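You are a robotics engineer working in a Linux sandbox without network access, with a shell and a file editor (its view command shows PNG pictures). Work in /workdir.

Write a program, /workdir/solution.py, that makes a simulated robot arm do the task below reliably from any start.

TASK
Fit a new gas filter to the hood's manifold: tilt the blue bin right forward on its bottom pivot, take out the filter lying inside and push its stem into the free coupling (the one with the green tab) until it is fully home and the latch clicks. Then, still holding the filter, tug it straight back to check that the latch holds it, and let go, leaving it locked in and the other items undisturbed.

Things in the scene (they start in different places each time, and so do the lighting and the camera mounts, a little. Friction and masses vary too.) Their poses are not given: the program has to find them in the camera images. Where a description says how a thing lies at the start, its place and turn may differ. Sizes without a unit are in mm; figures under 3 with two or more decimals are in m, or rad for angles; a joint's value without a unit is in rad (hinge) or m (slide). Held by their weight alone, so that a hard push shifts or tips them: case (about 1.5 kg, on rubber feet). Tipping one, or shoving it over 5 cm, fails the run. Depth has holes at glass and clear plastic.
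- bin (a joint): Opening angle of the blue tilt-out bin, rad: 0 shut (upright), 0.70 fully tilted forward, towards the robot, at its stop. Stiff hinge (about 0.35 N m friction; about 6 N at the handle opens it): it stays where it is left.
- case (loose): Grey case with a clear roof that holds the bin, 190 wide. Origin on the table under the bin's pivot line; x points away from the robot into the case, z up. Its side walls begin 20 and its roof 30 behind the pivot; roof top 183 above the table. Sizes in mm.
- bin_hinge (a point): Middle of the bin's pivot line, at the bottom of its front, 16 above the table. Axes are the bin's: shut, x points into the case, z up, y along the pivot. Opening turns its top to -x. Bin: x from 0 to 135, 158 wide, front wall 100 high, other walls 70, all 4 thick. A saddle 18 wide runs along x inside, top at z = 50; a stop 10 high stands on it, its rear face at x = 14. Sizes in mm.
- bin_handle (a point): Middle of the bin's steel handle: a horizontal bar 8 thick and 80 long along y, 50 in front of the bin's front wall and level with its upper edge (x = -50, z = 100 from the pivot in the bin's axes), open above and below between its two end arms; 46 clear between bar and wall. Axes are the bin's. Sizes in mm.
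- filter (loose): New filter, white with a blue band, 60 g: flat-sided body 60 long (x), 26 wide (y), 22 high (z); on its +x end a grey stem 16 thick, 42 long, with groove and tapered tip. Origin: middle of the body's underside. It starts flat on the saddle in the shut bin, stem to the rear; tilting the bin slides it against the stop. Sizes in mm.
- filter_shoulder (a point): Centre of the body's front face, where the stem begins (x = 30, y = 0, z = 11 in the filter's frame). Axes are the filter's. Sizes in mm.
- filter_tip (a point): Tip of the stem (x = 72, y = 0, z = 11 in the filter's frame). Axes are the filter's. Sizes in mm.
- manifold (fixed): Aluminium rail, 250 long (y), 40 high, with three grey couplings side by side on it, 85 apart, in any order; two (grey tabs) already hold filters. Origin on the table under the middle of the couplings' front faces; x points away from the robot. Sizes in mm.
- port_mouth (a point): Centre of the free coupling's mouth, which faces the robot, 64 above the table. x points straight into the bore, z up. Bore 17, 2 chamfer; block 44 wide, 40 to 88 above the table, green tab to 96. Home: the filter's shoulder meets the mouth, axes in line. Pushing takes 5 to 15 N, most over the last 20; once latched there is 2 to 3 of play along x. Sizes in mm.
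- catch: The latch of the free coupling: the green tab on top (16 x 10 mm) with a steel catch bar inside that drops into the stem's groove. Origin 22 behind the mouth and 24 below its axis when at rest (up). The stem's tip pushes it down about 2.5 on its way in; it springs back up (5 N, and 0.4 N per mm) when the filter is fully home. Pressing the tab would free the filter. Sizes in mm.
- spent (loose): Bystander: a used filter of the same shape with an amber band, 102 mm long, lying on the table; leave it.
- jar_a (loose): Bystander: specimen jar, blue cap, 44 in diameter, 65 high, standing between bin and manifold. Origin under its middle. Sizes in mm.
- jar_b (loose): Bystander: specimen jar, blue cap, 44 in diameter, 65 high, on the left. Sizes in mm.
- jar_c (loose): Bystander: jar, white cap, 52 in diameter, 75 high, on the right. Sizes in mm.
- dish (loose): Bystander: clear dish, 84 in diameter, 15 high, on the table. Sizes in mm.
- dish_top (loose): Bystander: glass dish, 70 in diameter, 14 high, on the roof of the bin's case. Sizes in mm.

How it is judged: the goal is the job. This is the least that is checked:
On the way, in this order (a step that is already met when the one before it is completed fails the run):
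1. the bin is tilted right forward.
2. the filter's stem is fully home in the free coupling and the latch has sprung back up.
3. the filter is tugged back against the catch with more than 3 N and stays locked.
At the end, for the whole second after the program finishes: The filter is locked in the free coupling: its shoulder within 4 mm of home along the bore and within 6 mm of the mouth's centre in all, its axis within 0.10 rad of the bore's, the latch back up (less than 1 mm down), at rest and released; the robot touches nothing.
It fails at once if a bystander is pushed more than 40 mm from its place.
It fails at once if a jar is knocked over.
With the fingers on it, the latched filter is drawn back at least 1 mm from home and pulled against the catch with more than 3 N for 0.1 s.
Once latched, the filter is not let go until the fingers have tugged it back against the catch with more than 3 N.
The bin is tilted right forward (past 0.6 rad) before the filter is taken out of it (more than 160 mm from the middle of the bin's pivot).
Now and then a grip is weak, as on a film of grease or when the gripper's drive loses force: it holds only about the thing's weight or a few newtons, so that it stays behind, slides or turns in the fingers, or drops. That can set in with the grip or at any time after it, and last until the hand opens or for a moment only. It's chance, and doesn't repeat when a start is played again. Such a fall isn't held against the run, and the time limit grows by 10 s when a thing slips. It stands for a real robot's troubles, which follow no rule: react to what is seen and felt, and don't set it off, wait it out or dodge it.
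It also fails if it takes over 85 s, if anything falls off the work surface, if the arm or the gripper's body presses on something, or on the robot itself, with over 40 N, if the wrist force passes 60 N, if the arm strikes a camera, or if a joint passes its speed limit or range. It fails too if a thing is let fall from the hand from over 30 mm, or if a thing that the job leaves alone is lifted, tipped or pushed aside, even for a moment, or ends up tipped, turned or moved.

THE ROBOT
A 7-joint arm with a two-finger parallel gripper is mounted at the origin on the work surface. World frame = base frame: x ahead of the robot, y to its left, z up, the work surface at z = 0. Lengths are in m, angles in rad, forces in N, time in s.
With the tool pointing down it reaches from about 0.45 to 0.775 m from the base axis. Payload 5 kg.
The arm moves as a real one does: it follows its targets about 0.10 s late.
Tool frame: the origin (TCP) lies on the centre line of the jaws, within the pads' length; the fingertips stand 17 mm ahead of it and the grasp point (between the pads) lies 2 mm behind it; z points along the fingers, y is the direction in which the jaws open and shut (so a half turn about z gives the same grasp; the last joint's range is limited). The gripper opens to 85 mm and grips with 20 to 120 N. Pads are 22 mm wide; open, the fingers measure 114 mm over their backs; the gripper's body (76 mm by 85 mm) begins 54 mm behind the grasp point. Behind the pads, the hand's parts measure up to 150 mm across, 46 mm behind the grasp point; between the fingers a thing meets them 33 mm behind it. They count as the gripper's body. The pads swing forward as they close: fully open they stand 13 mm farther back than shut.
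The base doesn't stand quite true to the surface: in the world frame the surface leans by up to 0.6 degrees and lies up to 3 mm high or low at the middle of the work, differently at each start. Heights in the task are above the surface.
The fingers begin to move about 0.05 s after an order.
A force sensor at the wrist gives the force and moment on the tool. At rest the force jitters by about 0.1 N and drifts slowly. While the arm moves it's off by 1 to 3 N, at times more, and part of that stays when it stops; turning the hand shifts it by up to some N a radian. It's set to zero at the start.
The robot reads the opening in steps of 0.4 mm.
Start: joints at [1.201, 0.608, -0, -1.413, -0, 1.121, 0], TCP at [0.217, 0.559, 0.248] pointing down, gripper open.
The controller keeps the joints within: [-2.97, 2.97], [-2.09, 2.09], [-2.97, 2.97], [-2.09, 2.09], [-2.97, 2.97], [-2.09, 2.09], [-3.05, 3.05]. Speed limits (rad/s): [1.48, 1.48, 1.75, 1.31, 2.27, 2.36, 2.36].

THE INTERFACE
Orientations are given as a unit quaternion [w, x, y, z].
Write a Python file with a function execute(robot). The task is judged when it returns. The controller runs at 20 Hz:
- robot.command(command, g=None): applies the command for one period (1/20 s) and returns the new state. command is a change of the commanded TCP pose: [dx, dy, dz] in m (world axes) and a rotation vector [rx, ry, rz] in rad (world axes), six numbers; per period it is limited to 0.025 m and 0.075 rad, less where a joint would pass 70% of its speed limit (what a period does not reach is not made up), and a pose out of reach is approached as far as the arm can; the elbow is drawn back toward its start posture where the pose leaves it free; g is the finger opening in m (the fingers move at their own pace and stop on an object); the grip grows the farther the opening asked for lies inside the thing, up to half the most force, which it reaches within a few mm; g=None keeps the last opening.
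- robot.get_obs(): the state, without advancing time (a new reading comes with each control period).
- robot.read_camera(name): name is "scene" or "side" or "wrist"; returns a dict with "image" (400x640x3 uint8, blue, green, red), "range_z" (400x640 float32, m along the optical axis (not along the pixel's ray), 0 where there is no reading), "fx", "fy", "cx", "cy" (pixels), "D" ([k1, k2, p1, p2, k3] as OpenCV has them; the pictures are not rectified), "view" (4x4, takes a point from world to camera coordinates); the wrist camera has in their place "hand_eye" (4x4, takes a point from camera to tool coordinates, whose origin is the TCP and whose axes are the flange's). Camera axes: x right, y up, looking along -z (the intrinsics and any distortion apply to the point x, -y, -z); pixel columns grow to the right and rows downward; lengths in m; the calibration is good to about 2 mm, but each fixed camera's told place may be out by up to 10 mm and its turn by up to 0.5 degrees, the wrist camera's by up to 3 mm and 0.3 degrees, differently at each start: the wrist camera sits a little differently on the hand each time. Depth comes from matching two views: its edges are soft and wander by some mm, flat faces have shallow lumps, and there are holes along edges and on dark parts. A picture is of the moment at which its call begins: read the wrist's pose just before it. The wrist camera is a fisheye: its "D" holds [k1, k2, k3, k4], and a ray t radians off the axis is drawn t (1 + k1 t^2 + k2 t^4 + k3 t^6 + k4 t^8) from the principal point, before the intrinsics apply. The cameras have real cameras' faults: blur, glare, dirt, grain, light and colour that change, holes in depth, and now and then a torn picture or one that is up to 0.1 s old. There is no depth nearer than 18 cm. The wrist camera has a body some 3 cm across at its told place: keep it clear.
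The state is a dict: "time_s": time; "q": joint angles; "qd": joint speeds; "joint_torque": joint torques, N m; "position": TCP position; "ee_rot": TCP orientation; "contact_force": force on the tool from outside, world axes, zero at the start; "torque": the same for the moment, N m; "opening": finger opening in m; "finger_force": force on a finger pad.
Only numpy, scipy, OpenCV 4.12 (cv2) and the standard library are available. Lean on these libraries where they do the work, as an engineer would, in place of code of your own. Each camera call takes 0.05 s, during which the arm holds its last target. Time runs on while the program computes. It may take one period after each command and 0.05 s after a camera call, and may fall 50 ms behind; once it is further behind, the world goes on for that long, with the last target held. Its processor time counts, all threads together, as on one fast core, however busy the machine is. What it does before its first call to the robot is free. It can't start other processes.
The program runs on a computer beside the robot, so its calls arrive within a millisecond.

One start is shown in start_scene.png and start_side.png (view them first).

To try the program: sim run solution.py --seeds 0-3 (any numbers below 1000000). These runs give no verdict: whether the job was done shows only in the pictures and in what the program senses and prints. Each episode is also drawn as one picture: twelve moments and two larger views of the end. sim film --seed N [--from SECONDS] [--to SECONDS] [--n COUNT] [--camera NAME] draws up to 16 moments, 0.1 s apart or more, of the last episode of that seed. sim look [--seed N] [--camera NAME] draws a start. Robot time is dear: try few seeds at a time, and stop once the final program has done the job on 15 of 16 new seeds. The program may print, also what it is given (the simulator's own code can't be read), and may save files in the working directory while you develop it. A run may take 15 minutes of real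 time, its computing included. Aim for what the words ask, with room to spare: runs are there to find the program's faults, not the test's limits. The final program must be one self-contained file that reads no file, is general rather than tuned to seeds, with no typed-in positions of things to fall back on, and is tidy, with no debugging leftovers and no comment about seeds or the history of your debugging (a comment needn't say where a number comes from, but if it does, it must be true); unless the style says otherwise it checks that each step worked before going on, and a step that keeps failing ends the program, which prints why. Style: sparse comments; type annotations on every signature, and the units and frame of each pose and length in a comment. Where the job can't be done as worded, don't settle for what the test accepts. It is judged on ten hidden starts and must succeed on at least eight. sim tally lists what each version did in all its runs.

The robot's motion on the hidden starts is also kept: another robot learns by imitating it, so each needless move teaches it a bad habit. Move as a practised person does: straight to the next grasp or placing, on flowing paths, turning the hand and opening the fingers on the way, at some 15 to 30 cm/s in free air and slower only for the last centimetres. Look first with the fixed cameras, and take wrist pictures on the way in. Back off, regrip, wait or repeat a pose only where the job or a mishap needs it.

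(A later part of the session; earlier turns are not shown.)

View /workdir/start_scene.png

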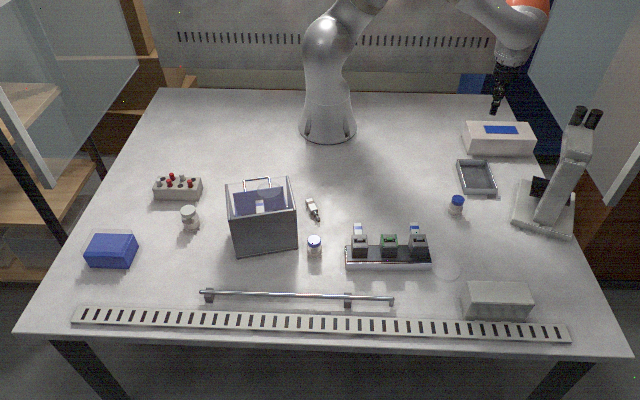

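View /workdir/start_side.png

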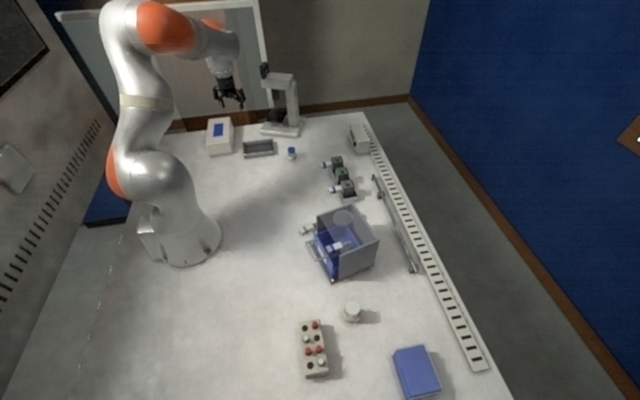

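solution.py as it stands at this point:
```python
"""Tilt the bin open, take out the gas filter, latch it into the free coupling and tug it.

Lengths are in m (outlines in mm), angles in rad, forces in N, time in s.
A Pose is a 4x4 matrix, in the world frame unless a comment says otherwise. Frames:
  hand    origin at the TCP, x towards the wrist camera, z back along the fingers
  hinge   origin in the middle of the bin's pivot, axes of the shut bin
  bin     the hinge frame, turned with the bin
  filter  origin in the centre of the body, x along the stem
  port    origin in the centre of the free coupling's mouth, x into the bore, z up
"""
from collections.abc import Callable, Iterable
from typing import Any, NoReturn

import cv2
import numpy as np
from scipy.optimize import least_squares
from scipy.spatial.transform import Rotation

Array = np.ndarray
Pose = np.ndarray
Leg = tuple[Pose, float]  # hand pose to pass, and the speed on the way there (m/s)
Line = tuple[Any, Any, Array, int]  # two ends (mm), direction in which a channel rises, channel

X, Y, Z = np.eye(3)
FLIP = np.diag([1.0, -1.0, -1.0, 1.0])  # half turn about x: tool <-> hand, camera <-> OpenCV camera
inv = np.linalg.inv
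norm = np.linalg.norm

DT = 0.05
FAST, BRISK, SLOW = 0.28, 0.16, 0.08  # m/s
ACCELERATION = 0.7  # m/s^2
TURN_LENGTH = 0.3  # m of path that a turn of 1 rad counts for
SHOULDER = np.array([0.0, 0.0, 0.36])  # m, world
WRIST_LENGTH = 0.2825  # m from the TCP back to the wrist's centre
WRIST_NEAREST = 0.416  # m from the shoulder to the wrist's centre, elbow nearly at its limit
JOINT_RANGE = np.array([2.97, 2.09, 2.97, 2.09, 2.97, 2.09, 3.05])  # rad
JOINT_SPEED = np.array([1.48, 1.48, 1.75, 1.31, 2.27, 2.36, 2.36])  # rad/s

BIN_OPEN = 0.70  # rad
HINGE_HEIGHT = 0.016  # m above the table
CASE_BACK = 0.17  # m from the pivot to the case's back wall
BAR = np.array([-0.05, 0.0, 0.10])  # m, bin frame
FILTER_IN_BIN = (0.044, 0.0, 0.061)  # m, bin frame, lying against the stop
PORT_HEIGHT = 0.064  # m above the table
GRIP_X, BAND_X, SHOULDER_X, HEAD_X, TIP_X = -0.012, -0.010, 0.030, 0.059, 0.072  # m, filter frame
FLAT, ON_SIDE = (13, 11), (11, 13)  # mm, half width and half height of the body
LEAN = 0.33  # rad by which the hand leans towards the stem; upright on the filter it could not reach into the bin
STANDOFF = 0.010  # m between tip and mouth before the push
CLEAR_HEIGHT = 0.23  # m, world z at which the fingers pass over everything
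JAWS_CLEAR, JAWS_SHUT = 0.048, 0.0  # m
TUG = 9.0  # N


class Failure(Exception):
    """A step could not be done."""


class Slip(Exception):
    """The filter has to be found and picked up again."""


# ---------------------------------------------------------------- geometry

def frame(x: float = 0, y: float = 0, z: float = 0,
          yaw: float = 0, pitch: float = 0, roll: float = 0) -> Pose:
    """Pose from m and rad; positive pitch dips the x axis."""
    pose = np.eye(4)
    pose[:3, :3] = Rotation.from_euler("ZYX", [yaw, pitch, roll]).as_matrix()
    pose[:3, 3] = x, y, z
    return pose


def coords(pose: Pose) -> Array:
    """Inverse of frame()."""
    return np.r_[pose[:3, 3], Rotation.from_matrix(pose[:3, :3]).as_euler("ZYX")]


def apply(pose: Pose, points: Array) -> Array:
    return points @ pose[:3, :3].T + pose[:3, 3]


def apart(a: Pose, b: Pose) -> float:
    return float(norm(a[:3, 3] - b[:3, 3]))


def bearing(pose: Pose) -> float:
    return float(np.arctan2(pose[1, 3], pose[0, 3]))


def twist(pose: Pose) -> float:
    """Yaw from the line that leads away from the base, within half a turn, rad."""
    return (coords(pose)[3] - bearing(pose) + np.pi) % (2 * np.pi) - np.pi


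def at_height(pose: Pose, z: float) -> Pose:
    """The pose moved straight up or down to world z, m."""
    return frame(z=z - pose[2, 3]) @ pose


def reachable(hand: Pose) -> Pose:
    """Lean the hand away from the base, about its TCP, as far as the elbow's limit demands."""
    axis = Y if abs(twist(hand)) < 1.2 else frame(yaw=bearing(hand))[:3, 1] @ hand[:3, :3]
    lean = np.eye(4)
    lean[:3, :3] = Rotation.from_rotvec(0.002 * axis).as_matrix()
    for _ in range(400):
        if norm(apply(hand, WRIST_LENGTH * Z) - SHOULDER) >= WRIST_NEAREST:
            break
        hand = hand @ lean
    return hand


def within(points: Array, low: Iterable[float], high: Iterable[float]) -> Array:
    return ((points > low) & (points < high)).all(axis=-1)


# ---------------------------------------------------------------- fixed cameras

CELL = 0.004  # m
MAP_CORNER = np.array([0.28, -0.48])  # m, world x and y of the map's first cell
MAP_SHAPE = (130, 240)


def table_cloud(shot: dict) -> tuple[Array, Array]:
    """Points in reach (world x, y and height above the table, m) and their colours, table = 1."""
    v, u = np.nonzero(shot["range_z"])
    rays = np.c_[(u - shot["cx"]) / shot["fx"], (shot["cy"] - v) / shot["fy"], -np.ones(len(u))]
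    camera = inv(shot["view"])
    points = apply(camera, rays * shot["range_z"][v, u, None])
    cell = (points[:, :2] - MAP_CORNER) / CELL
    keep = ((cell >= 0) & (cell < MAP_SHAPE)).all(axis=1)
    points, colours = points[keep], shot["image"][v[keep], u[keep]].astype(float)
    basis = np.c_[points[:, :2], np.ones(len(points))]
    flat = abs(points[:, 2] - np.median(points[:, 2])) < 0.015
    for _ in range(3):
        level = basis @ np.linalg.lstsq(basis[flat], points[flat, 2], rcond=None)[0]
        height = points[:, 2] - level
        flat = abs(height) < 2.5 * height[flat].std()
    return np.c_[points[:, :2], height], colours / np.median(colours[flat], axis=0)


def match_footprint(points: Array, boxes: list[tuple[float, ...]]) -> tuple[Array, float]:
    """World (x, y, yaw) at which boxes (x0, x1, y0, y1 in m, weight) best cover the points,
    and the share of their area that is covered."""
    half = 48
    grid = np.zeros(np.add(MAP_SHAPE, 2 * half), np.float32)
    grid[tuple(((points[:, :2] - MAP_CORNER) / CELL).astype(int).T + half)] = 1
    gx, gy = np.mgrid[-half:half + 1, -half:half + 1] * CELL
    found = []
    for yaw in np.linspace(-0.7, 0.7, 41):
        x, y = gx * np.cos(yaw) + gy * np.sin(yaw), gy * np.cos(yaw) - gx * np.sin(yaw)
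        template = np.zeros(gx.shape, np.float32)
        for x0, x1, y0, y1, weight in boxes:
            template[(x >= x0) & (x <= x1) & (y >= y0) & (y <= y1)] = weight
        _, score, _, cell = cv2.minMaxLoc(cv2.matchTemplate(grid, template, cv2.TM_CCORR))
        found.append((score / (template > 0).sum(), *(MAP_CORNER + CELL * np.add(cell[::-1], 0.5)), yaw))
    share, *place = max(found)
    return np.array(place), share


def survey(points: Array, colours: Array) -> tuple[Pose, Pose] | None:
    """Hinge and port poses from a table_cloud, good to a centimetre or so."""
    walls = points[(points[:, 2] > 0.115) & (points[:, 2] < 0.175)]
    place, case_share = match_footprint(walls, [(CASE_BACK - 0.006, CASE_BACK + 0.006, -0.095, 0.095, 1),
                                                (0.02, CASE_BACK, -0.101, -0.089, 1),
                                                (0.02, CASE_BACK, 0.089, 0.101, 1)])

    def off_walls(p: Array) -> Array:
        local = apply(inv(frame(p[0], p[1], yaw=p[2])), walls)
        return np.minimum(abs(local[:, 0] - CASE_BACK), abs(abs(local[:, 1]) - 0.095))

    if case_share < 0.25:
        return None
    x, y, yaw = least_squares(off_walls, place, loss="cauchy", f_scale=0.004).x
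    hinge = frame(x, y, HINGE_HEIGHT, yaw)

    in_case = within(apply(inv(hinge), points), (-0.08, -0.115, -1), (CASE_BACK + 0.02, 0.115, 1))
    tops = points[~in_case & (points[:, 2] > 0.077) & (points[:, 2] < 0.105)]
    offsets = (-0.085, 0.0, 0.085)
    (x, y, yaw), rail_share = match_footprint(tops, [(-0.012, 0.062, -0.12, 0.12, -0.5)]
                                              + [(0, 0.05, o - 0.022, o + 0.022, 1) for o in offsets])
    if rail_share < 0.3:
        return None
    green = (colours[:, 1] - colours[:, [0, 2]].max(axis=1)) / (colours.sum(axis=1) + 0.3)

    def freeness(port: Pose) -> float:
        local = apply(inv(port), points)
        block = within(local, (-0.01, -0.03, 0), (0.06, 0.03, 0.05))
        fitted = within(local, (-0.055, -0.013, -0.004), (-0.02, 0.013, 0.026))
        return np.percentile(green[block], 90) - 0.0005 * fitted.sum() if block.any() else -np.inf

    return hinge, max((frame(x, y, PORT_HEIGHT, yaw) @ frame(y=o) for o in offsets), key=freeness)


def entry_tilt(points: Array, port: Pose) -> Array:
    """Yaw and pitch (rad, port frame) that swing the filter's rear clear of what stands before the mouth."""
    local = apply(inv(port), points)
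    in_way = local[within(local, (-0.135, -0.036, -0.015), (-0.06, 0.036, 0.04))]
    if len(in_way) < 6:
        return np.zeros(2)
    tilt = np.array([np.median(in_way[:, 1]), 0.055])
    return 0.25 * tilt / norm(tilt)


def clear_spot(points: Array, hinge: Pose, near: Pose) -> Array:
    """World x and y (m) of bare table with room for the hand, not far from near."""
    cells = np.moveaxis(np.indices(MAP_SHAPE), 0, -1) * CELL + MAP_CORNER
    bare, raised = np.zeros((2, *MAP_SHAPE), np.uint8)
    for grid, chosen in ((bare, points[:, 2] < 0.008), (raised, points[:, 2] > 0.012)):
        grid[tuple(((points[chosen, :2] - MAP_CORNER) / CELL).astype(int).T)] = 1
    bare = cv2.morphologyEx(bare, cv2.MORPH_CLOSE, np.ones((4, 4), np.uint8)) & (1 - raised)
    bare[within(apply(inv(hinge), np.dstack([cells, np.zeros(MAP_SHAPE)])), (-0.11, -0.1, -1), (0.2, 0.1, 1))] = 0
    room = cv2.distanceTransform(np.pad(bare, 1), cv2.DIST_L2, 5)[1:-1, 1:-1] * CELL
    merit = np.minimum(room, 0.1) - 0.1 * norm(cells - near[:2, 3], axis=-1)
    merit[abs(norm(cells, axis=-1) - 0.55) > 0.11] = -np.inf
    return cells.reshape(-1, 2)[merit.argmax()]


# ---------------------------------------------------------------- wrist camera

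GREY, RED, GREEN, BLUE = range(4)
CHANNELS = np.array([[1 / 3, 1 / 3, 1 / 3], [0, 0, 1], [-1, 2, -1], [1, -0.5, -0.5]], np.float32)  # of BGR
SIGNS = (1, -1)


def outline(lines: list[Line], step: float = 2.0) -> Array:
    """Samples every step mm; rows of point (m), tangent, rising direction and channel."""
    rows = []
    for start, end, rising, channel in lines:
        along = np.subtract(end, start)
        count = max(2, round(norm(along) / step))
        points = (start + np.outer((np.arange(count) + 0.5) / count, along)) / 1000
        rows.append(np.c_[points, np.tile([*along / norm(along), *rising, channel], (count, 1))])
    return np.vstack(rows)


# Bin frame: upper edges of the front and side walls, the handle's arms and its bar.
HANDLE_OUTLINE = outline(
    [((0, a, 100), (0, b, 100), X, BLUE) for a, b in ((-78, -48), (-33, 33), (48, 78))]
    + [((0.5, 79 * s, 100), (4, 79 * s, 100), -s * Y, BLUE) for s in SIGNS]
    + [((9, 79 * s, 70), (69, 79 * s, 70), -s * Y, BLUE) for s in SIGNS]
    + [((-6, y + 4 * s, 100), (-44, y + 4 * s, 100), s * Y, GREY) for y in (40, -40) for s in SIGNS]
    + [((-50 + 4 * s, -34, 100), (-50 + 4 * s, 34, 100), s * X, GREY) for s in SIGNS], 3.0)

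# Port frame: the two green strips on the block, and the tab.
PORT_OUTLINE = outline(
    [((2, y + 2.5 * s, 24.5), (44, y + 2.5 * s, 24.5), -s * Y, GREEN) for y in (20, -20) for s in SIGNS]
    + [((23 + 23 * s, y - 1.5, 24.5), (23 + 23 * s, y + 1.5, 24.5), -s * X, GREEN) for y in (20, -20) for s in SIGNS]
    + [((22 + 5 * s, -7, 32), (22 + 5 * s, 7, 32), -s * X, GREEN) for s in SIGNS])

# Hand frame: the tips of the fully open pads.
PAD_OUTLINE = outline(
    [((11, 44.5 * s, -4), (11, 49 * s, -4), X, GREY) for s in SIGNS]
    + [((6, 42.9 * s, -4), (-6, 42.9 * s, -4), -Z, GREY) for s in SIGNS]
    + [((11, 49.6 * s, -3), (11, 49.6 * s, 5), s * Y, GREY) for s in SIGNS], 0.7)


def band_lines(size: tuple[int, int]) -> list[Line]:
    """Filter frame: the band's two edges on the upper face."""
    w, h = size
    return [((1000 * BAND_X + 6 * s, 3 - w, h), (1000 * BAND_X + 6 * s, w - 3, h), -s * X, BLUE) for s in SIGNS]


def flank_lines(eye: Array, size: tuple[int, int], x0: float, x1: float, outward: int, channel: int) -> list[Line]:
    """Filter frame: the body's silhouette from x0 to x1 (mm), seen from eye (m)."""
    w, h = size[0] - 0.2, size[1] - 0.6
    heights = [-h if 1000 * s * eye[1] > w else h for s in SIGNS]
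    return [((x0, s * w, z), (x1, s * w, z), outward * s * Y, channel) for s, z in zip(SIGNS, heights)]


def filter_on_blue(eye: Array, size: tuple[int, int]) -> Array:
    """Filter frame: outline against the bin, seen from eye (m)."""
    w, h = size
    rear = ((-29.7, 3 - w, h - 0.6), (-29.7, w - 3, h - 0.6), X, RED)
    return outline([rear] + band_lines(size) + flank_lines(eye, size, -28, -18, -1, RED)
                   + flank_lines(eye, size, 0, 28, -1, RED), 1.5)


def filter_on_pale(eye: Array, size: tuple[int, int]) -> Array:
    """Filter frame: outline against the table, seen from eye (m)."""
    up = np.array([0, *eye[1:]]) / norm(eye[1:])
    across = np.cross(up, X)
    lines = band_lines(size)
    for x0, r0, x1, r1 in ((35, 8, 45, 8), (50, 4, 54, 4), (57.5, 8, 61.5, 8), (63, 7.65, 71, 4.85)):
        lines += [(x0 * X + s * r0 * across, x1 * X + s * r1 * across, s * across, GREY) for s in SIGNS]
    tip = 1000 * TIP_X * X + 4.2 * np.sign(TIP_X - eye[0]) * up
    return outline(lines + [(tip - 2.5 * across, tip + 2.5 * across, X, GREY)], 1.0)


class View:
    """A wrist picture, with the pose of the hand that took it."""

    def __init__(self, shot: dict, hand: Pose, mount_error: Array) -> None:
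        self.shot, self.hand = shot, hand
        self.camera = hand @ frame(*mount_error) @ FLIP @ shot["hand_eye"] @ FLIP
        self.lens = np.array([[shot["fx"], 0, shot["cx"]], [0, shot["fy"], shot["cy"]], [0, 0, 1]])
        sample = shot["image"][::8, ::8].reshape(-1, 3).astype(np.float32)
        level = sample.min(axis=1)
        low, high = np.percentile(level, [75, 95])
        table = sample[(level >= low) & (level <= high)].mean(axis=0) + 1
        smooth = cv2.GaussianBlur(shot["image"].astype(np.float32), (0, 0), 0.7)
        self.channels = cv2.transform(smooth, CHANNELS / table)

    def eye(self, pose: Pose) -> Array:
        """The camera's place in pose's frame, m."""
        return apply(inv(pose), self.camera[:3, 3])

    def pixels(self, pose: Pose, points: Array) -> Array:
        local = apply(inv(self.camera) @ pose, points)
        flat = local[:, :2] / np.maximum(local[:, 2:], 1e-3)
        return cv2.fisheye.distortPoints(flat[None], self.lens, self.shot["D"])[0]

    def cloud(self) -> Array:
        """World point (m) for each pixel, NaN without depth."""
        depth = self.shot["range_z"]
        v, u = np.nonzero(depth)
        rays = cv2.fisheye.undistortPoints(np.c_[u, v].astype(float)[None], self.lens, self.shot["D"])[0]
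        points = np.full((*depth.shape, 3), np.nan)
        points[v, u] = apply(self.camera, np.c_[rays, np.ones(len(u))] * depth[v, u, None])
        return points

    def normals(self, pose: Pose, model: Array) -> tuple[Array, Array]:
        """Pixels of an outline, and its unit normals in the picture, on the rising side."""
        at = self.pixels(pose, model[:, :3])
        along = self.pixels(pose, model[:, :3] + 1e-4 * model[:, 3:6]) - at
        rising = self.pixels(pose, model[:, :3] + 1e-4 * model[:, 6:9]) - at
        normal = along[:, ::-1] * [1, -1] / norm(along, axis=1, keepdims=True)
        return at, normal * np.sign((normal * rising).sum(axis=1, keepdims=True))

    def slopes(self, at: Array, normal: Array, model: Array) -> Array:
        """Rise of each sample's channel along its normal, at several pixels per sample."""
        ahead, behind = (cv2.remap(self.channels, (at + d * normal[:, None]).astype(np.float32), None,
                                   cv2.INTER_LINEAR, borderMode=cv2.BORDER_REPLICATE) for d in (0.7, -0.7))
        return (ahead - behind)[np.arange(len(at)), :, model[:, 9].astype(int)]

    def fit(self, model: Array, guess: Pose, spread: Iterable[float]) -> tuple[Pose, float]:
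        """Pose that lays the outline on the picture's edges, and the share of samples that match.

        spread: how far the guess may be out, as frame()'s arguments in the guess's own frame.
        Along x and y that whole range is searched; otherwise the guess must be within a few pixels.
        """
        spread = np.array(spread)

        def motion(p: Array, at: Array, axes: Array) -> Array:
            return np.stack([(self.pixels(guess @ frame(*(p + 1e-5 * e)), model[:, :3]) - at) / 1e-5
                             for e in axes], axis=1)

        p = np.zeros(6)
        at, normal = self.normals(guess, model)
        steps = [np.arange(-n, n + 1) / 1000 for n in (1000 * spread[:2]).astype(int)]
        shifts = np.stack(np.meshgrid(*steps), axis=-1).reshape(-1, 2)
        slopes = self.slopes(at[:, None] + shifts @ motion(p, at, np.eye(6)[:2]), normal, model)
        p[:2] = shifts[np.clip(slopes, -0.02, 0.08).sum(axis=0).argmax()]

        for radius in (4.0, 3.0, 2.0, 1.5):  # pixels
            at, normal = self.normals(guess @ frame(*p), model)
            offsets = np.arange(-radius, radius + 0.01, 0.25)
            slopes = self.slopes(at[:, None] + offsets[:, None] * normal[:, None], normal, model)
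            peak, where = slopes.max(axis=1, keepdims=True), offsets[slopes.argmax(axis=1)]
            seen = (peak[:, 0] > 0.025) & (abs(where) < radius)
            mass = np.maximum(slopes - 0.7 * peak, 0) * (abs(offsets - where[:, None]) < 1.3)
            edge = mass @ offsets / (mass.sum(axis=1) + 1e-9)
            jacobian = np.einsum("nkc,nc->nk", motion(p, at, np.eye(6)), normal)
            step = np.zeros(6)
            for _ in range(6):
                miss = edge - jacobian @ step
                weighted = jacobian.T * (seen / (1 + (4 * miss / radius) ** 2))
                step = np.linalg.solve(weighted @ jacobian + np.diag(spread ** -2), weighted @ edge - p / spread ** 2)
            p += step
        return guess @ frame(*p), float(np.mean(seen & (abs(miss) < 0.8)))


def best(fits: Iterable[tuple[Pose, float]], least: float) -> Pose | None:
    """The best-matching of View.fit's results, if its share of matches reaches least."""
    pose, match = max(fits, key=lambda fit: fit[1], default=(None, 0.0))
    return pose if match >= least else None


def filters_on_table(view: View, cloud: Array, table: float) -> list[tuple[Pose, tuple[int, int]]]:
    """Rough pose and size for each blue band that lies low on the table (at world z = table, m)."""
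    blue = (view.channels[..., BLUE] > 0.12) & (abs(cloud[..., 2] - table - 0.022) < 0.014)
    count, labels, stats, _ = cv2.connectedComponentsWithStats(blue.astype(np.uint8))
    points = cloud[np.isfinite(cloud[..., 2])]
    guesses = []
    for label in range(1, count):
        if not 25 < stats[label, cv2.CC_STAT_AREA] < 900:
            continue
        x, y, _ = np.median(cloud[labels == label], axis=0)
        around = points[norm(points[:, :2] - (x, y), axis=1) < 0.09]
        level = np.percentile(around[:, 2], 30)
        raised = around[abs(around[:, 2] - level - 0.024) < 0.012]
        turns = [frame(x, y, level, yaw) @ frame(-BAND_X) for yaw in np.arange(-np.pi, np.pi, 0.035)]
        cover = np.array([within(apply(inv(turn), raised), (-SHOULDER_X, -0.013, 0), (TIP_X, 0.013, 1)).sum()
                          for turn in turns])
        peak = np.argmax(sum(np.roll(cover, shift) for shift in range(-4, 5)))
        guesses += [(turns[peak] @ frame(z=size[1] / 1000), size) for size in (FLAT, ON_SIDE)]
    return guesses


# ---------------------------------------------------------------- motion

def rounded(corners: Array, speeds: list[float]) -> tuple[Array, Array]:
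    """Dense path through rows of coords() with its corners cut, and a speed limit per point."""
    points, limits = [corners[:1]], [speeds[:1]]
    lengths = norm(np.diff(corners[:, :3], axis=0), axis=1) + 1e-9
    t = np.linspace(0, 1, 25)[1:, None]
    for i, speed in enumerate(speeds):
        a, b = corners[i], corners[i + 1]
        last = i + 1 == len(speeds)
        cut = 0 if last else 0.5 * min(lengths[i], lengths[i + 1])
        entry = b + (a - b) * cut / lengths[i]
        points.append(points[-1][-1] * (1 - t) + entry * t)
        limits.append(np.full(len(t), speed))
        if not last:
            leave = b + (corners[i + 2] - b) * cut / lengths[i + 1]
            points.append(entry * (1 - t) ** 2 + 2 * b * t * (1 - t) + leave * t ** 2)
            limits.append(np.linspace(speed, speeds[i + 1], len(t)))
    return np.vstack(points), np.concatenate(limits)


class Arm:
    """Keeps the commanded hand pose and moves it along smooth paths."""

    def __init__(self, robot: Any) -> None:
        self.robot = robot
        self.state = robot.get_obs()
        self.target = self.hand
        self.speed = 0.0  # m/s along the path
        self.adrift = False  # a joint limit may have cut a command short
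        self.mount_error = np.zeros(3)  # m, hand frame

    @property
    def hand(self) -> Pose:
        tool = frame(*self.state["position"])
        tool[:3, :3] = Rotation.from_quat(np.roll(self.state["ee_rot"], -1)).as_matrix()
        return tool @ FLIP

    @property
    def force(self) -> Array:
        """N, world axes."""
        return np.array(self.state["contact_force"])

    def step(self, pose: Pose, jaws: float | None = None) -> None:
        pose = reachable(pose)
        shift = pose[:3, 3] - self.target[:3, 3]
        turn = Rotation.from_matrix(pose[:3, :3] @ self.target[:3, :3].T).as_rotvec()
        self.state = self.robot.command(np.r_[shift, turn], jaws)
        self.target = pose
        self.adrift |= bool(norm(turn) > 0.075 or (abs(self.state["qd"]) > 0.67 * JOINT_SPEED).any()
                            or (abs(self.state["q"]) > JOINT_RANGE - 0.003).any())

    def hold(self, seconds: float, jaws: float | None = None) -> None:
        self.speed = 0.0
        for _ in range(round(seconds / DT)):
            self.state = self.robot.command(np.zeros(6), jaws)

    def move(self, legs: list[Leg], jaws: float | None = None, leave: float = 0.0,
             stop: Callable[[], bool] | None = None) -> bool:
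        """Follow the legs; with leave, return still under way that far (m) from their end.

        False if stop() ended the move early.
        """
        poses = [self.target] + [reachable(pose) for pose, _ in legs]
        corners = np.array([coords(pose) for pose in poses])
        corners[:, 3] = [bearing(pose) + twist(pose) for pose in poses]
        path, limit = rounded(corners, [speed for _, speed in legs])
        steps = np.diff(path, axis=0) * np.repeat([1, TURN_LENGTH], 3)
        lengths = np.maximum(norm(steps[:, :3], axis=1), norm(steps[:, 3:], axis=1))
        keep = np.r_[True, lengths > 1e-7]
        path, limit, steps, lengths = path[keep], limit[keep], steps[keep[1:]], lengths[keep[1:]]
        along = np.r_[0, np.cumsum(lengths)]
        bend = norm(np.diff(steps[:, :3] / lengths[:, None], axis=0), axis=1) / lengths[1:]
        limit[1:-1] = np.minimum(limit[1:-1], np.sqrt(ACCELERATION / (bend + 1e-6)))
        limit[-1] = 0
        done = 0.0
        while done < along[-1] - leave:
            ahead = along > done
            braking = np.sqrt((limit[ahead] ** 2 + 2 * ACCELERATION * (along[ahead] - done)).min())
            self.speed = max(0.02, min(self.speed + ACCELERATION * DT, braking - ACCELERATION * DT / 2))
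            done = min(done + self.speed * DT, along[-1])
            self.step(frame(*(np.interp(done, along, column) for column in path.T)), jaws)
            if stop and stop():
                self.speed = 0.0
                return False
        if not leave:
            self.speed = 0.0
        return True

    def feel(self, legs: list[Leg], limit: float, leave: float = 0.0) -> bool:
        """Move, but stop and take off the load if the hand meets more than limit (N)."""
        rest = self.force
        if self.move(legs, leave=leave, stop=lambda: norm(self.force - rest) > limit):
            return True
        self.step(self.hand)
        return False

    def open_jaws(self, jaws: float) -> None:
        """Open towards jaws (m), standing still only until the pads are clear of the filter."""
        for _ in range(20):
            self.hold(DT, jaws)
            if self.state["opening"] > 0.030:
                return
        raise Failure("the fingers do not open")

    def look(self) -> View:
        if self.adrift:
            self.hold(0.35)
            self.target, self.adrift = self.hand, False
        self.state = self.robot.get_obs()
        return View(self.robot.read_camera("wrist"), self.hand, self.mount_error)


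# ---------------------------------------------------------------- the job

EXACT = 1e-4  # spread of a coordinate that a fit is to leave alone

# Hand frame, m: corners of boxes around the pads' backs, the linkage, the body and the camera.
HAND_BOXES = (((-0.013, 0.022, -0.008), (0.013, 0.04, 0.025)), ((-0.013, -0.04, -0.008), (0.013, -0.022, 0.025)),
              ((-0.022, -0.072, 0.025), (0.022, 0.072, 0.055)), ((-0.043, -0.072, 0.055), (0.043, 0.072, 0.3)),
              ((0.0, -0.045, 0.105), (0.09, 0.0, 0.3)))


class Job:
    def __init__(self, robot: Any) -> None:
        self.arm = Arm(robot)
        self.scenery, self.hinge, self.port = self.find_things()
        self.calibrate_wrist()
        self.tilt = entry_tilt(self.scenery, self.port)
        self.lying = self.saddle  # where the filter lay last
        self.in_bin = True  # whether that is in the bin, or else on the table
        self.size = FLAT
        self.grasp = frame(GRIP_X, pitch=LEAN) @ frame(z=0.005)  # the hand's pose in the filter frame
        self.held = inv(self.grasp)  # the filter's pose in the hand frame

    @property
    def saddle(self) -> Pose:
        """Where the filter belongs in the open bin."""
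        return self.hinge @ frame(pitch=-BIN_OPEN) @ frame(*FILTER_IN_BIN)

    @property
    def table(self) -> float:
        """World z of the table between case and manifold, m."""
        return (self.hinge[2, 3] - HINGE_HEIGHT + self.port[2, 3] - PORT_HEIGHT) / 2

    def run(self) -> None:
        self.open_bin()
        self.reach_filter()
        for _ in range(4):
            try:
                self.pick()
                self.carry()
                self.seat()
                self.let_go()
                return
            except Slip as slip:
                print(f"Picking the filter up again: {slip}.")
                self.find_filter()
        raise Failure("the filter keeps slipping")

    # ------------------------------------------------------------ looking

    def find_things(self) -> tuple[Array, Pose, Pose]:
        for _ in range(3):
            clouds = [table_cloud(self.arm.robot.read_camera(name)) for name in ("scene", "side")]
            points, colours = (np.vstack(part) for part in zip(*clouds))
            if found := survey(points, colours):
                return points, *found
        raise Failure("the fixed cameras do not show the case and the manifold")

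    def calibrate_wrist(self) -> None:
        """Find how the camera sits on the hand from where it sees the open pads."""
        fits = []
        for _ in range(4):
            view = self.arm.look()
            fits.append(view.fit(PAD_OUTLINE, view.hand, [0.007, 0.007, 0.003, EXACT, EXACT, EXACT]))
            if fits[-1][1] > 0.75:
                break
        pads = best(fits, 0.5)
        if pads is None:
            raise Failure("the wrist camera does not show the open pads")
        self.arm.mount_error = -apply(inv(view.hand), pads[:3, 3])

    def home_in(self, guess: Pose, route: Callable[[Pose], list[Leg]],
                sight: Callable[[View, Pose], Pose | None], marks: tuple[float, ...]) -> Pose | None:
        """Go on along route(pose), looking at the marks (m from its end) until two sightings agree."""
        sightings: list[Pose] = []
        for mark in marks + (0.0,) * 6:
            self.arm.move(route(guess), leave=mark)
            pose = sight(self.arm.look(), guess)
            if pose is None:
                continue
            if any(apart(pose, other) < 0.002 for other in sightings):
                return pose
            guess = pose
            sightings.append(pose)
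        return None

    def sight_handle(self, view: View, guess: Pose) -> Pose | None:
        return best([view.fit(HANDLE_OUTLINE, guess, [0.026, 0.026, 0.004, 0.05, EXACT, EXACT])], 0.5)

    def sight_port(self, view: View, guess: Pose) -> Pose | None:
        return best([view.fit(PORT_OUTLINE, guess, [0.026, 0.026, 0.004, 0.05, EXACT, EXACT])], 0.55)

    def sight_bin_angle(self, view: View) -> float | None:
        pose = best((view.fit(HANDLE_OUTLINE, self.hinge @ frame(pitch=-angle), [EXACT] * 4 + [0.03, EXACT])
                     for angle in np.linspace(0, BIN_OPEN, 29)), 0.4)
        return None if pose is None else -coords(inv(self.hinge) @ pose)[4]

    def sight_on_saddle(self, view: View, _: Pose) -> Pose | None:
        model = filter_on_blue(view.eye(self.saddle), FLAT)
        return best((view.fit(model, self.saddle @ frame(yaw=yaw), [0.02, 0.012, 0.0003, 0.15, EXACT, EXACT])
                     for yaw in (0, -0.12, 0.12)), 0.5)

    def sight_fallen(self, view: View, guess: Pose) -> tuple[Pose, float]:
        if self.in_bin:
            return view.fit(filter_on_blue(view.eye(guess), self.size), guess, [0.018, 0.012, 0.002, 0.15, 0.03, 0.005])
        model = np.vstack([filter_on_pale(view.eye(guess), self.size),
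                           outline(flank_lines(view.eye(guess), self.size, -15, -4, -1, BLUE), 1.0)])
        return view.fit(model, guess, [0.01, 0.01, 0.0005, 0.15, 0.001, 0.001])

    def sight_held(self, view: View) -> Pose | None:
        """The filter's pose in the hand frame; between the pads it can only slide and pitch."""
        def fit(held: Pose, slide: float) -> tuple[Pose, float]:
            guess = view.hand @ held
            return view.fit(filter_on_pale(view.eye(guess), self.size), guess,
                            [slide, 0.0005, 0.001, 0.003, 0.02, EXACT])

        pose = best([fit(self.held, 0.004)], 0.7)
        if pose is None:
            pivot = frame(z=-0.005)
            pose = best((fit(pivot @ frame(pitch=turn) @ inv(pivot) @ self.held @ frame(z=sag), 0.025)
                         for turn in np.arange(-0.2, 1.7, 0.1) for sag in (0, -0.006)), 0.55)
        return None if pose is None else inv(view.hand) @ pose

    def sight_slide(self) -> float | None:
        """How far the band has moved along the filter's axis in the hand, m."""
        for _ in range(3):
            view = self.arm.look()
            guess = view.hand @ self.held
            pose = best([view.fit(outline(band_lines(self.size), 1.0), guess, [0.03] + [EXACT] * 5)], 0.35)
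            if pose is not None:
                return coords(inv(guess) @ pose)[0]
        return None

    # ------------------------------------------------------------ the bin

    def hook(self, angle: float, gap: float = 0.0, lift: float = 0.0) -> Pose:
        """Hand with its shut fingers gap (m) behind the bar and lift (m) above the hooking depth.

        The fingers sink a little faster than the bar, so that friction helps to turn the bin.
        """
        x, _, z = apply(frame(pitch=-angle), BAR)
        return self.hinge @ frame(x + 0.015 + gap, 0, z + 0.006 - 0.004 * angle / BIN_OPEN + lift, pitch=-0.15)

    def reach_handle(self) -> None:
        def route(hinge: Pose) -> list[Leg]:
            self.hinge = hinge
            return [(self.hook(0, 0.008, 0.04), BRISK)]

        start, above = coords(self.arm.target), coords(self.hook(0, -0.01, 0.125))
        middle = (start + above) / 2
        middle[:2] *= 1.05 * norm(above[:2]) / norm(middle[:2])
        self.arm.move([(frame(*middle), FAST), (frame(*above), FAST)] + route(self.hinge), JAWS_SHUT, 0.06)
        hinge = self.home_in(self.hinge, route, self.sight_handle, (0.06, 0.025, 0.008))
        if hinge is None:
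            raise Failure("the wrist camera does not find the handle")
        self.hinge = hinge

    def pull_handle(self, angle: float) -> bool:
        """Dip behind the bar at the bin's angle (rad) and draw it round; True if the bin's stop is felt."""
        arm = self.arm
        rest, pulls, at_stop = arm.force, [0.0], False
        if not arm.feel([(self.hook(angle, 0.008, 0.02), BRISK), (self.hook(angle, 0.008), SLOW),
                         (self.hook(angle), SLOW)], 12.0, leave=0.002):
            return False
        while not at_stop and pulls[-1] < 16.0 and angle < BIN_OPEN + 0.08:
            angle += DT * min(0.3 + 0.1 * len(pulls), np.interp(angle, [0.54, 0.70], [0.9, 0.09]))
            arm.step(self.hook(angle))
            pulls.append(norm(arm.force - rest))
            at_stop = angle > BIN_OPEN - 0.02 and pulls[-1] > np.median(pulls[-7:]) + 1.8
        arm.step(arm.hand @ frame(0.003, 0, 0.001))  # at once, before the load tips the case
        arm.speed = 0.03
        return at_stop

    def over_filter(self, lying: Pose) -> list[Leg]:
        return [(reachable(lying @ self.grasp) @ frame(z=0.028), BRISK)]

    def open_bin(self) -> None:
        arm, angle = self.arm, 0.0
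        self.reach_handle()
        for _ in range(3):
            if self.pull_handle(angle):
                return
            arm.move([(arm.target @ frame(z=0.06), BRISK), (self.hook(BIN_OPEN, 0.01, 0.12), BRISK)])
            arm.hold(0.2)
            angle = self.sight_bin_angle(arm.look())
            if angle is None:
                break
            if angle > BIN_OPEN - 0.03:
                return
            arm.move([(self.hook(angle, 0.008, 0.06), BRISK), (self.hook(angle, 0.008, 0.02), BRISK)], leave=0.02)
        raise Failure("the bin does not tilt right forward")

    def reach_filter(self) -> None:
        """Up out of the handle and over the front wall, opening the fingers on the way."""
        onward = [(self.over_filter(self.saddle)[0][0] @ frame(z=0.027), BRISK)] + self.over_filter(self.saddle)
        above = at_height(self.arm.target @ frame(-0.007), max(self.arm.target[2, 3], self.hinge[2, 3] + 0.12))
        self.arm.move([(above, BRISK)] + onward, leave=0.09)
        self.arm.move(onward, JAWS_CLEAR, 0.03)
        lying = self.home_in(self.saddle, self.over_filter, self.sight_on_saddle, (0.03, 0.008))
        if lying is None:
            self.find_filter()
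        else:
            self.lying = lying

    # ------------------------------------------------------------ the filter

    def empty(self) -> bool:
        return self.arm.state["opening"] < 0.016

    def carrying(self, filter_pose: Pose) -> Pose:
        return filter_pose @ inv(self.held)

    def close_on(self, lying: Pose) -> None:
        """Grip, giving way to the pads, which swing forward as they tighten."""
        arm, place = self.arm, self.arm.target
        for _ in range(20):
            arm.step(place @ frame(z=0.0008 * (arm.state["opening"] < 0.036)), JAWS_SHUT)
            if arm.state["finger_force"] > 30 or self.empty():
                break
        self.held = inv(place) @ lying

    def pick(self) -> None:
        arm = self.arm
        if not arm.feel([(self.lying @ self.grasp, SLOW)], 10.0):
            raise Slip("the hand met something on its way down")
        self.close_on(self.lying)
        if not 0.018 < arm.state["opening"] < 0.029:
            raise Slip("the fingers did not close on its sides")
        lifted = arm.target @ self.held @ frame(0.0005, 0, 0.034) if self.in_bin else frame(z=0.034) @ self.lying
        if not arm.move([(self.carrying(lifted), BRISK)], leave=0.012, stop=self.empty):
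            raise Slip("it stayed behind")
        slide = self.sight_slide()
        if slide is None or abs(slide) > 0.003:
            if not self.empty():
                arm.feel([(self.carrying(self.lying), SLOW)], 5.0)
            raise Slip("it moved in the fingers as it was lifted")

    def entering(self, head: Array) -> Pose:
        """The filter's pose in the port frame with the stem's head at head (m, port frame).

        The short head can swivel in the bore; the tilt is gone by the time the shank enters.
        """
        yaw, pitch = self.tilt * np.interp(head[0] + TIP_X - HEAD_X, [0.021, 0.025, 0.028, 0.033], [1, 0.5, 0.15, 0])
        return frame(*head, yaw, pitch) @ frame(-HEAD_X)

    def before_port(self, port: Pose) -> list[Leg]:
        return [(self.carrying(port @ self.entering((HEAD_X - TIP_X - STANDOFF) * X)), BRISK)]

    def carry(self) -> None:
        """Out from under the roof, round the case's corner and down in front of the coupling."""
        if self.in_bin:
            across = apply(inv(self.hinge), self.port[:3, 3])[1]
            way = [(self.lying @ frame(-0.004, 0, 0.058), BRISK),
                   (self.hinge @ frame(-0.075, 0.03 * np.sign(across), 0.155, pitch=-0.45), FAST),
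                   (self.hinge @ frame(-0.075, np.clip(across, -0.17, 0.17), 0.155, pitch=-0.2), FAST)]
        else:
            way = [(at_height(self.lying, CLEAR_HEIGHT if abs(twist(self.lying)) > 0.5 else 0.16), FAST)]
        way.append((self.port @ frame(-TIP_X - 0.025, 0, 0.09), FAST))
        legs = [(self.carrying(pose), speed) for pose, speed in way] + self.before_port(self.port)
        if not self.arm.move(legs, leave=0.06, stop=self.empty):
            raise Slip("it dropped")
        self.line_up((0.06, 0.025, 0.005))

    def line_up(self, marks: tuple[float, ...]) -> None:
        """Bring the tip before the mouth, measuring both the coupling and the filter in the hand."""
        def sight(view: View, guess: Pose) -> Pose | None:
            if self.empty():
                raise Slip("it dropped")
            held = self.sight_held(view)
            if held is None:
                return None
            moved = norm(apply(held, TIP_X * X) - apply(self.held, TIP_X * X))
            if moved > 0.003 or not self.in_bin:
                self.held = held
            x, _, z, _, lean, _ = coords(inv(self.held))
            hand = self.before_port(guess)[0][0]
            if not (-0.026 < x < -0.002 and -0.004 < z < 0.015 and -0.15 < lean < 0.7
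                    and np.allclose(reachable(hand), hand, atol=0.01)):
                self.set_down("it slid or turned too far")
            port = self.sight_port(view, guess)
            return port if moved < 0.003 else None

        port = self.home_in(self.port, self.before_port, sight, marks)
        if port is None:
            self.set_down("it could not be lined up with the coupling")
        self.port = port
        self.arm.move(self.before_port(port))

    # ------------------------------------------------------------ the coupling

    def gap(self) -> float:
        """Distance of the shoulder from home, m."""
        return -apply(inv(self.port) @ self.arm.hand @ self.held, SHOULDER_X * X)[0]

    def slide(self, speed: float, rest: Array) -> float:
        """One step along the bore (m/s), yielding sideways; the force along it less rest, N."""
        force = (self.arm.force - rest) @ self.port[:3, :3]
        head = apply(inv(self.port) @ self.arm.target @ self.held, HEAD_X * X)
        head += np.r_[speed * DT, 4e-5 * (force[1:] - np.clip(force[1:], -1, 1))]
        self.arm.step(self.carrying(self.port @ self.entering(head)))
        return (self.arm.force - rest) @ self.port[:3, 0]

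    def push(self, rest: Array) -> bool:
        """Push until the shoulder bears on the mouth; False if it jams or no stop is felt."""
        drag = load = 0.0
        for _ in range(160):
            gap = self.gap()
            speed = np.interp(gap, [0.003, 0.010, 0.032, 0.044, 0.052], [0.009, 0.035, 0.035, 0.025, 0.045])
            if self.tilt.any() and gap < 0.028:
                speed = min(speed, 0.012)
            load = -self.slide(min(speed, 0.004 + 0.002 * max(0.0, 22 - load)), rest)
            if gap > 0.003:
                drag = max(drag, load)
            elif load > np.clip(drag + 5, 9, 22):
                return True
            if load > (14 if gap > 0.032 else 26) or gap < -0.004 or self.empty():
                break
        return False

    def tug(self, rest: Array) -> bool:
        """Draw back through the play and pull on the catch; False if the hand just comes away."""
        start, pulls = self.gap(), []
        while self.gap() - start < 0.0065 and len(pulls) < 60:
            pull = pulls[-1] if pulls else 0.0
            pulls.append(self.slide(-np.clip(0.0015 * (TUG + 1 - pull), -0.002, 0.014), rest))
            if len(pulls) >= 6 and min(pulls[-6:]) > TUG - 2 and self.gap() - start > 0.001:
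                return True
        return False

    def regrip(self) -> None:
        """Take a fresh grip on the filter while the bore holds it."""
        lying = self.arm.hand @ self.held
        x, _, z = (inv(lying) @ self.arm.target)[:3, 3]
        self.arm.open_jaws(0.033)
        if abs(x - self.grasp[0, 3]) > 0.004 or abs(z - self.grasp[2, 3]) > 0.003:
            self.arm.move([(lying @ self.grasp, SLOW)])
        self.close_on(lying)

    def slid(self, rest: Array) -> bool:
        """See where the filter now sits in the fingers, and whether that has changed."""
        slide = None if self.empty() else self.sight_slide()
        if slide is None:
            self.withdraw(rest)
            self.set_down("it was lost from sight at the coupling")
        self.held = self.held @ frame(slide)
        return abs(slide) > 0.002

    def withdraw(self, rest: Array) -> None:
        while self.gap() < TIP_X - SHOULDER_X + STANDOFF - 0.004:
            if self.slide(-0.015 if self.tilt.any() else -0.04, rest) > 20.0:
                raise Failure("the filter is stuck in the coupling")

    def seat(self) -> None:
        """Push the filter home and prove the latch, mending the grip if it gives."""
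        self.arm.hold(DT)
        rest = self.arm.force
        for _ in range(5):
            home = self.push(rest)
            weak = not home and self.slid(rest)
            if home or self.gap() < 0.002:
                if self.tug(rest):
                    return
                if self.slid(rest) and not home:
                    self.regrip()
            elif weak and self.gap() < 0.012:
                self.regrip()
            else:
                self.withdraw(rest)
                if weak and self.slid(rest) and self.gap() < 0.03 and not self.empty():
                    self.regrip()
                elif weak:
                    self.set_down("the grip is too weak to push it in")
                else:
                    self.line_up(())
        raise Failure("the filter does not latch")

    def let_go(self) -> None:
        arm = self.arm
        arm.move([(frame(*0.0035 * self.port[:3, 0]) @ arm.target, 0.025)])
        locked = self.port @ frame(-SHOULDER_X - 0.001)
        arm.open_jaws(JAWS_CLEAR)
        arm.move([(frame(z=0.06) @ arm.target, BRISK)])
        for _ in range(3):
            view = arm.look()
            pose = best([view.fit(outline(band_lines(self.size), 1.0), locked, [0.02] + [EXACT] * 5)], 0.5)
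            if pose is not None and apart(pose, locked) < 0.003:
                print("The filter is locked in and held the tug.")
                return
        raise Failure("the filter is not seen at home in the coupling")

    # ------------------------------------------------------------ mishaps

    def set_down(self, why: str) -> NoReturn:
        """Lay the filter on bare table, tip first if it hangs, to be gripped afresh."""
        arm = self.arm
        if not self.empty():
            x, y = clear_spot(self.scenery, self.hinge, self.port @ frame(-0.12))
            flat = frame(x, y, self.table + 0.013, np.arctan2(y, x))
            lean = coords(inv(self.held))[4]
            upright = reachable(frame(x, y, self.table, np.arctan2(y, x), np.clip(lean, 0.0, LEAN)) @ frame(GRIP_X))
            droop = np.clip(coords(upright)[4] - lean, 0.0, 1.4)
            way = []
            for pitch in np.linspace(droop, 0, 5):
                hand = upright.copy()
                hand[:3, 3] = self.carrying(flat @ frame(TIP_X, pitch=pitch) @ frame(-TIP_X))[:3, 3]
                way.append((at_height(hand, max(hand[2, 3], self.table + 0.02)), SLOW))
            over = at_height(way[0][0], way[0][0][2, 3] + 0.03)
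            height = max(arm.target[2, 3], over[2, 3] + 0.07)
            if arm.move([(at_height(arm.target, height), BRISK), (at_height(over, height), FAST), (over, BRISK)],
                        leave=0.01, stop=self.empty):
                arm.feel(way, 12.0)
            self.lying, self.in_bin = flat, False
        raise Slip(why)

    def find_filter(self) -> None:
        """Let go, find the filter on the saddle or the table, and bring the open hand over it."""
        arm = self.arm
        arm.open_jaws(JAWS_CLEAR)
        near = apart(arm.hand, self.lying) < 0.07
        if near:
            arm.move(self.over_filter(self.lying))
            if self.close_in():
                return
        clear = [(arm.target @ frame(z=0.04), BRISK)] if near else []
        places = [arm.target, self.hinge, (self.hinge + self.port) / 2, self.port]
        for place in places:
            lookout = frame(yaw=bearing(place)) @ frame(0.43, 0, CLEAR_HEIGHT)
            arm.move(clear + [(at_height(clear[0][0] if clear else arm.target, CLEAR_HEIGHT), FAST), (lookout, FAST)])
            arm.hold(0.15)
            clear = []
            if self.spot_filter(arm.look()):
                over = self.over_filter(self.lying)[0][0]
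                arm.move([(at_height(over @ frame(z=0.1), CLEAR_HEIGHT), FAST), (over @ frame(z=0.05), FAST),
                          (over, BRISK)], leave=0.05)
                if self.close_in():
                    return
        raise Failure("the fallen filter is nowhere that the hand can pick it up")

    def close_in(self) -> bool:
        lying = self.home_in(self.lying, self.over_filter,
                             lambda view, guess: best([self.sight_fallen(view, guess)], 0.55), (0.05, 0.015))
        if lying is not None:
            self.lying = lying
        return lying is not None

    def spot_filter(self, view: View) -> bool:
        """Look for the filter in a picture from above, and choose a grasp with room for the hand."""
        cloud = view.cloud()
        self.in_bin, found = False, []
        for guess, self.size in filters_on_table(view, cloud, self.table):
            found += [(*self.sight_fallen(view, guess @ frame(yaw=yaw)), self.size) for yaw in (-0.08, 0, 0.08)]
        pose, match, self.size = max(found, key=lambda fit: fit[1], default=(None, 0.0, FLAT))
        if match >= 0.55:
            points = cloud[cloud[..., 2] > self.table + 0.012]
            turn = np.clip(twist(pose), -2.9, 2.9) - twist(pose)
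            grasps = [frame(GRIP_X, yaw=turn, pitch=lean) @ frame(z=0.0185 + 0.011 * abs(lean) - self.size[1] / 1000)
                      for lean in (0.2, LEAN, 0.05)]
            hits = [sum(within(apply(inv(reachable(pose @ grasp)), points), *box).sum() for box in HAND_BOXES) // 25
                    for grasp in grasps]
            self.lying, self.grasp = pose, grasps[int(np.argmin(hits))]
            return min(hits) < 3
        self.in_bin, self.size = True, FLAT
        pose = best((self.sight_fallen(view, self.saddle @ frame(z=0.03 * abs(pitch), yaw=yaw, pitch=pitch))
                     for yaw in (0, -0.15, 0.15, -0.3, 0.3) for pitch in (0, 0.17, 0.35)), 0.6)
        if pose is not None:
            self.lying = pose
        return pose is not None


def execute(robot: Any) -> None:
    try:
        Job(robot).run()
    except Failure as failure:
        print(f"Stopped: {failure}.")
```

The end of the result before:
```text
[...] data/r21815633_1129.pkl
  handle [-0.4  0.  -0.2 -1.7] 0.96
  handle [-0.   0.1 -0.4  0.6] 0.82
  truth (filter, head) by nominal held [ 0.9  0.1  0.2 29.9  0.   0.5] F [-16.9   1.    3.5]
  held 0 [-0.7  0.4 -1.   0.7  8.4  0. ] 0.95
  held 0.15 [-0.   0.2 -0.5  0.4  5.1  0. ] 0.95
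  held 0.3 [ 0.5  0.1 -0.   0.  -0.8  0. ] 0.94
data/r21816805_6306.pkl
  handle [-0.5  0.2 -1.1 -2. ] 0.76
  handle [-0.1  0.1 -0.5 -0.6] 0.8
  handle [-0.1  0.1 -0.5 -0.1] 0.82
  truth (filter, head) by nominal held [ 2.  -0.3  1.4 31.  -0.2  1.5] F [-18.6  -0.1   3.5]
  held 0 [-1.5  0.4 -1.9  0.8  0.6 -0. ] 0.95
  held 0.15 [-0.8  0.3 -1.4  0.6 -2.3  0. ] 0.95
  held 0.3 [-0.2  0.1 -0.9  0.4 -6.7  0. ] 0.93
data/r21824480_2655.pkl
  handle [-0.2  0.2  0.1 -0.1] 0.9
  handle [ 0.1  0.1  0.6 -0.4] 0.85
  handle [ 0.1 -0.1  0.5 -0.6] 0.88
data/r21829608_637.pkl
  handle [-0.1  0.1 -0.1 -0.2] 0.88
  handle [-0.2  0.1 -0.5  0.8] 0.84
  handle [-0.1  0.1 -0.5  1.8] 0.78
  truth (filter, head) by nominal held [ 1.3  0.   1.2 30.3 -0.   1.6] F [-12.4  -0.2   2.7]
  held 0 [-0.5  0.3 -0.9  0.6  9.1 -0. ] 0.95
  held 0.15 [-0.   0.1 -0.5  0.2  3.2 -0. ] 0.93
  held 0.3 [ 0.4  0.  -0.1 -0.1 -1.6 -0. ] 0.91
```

```bash
cd /workdir; python3 - <<'E'
s=open('solution.py').read()
def rep(a,b):
    global s
    assert s.count(a)==1,a
    s=s.replace(a,b)
rep("((35, 8, 45, 8), (50, 4, 54, 4), (57.5, 8, 61.5, 8), (63, 7.65, 71, 4.85))","((35, 7.8, 45, 7.8), (50, 3.8, 54, 3.8), (57.5, 7.8, 61.5, 7.8), (63, 7.45, 71, 4.65))")
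rep("tip = 1000 * TIP_X * X + 4.2","tip = 71.8 * X + 4.2")
rep('''            if moved > 0.003 or not self.in_bin:
                self.held = held
''','''            self.held = held
''')
open('solution.py','w').write(s)
E
ls -tr lay | cat -n | grep -e 19501 -e 24147 -e 42386 -e 35176 -e ' *7465' ; sim look --seed 100
```

```text
     7	42386.pkl
    11	19501.pkl
    22	35176.pkl
    36	7465.pkl
    39	24147.pkl
picture: /workdir/pics/look_1.png
```

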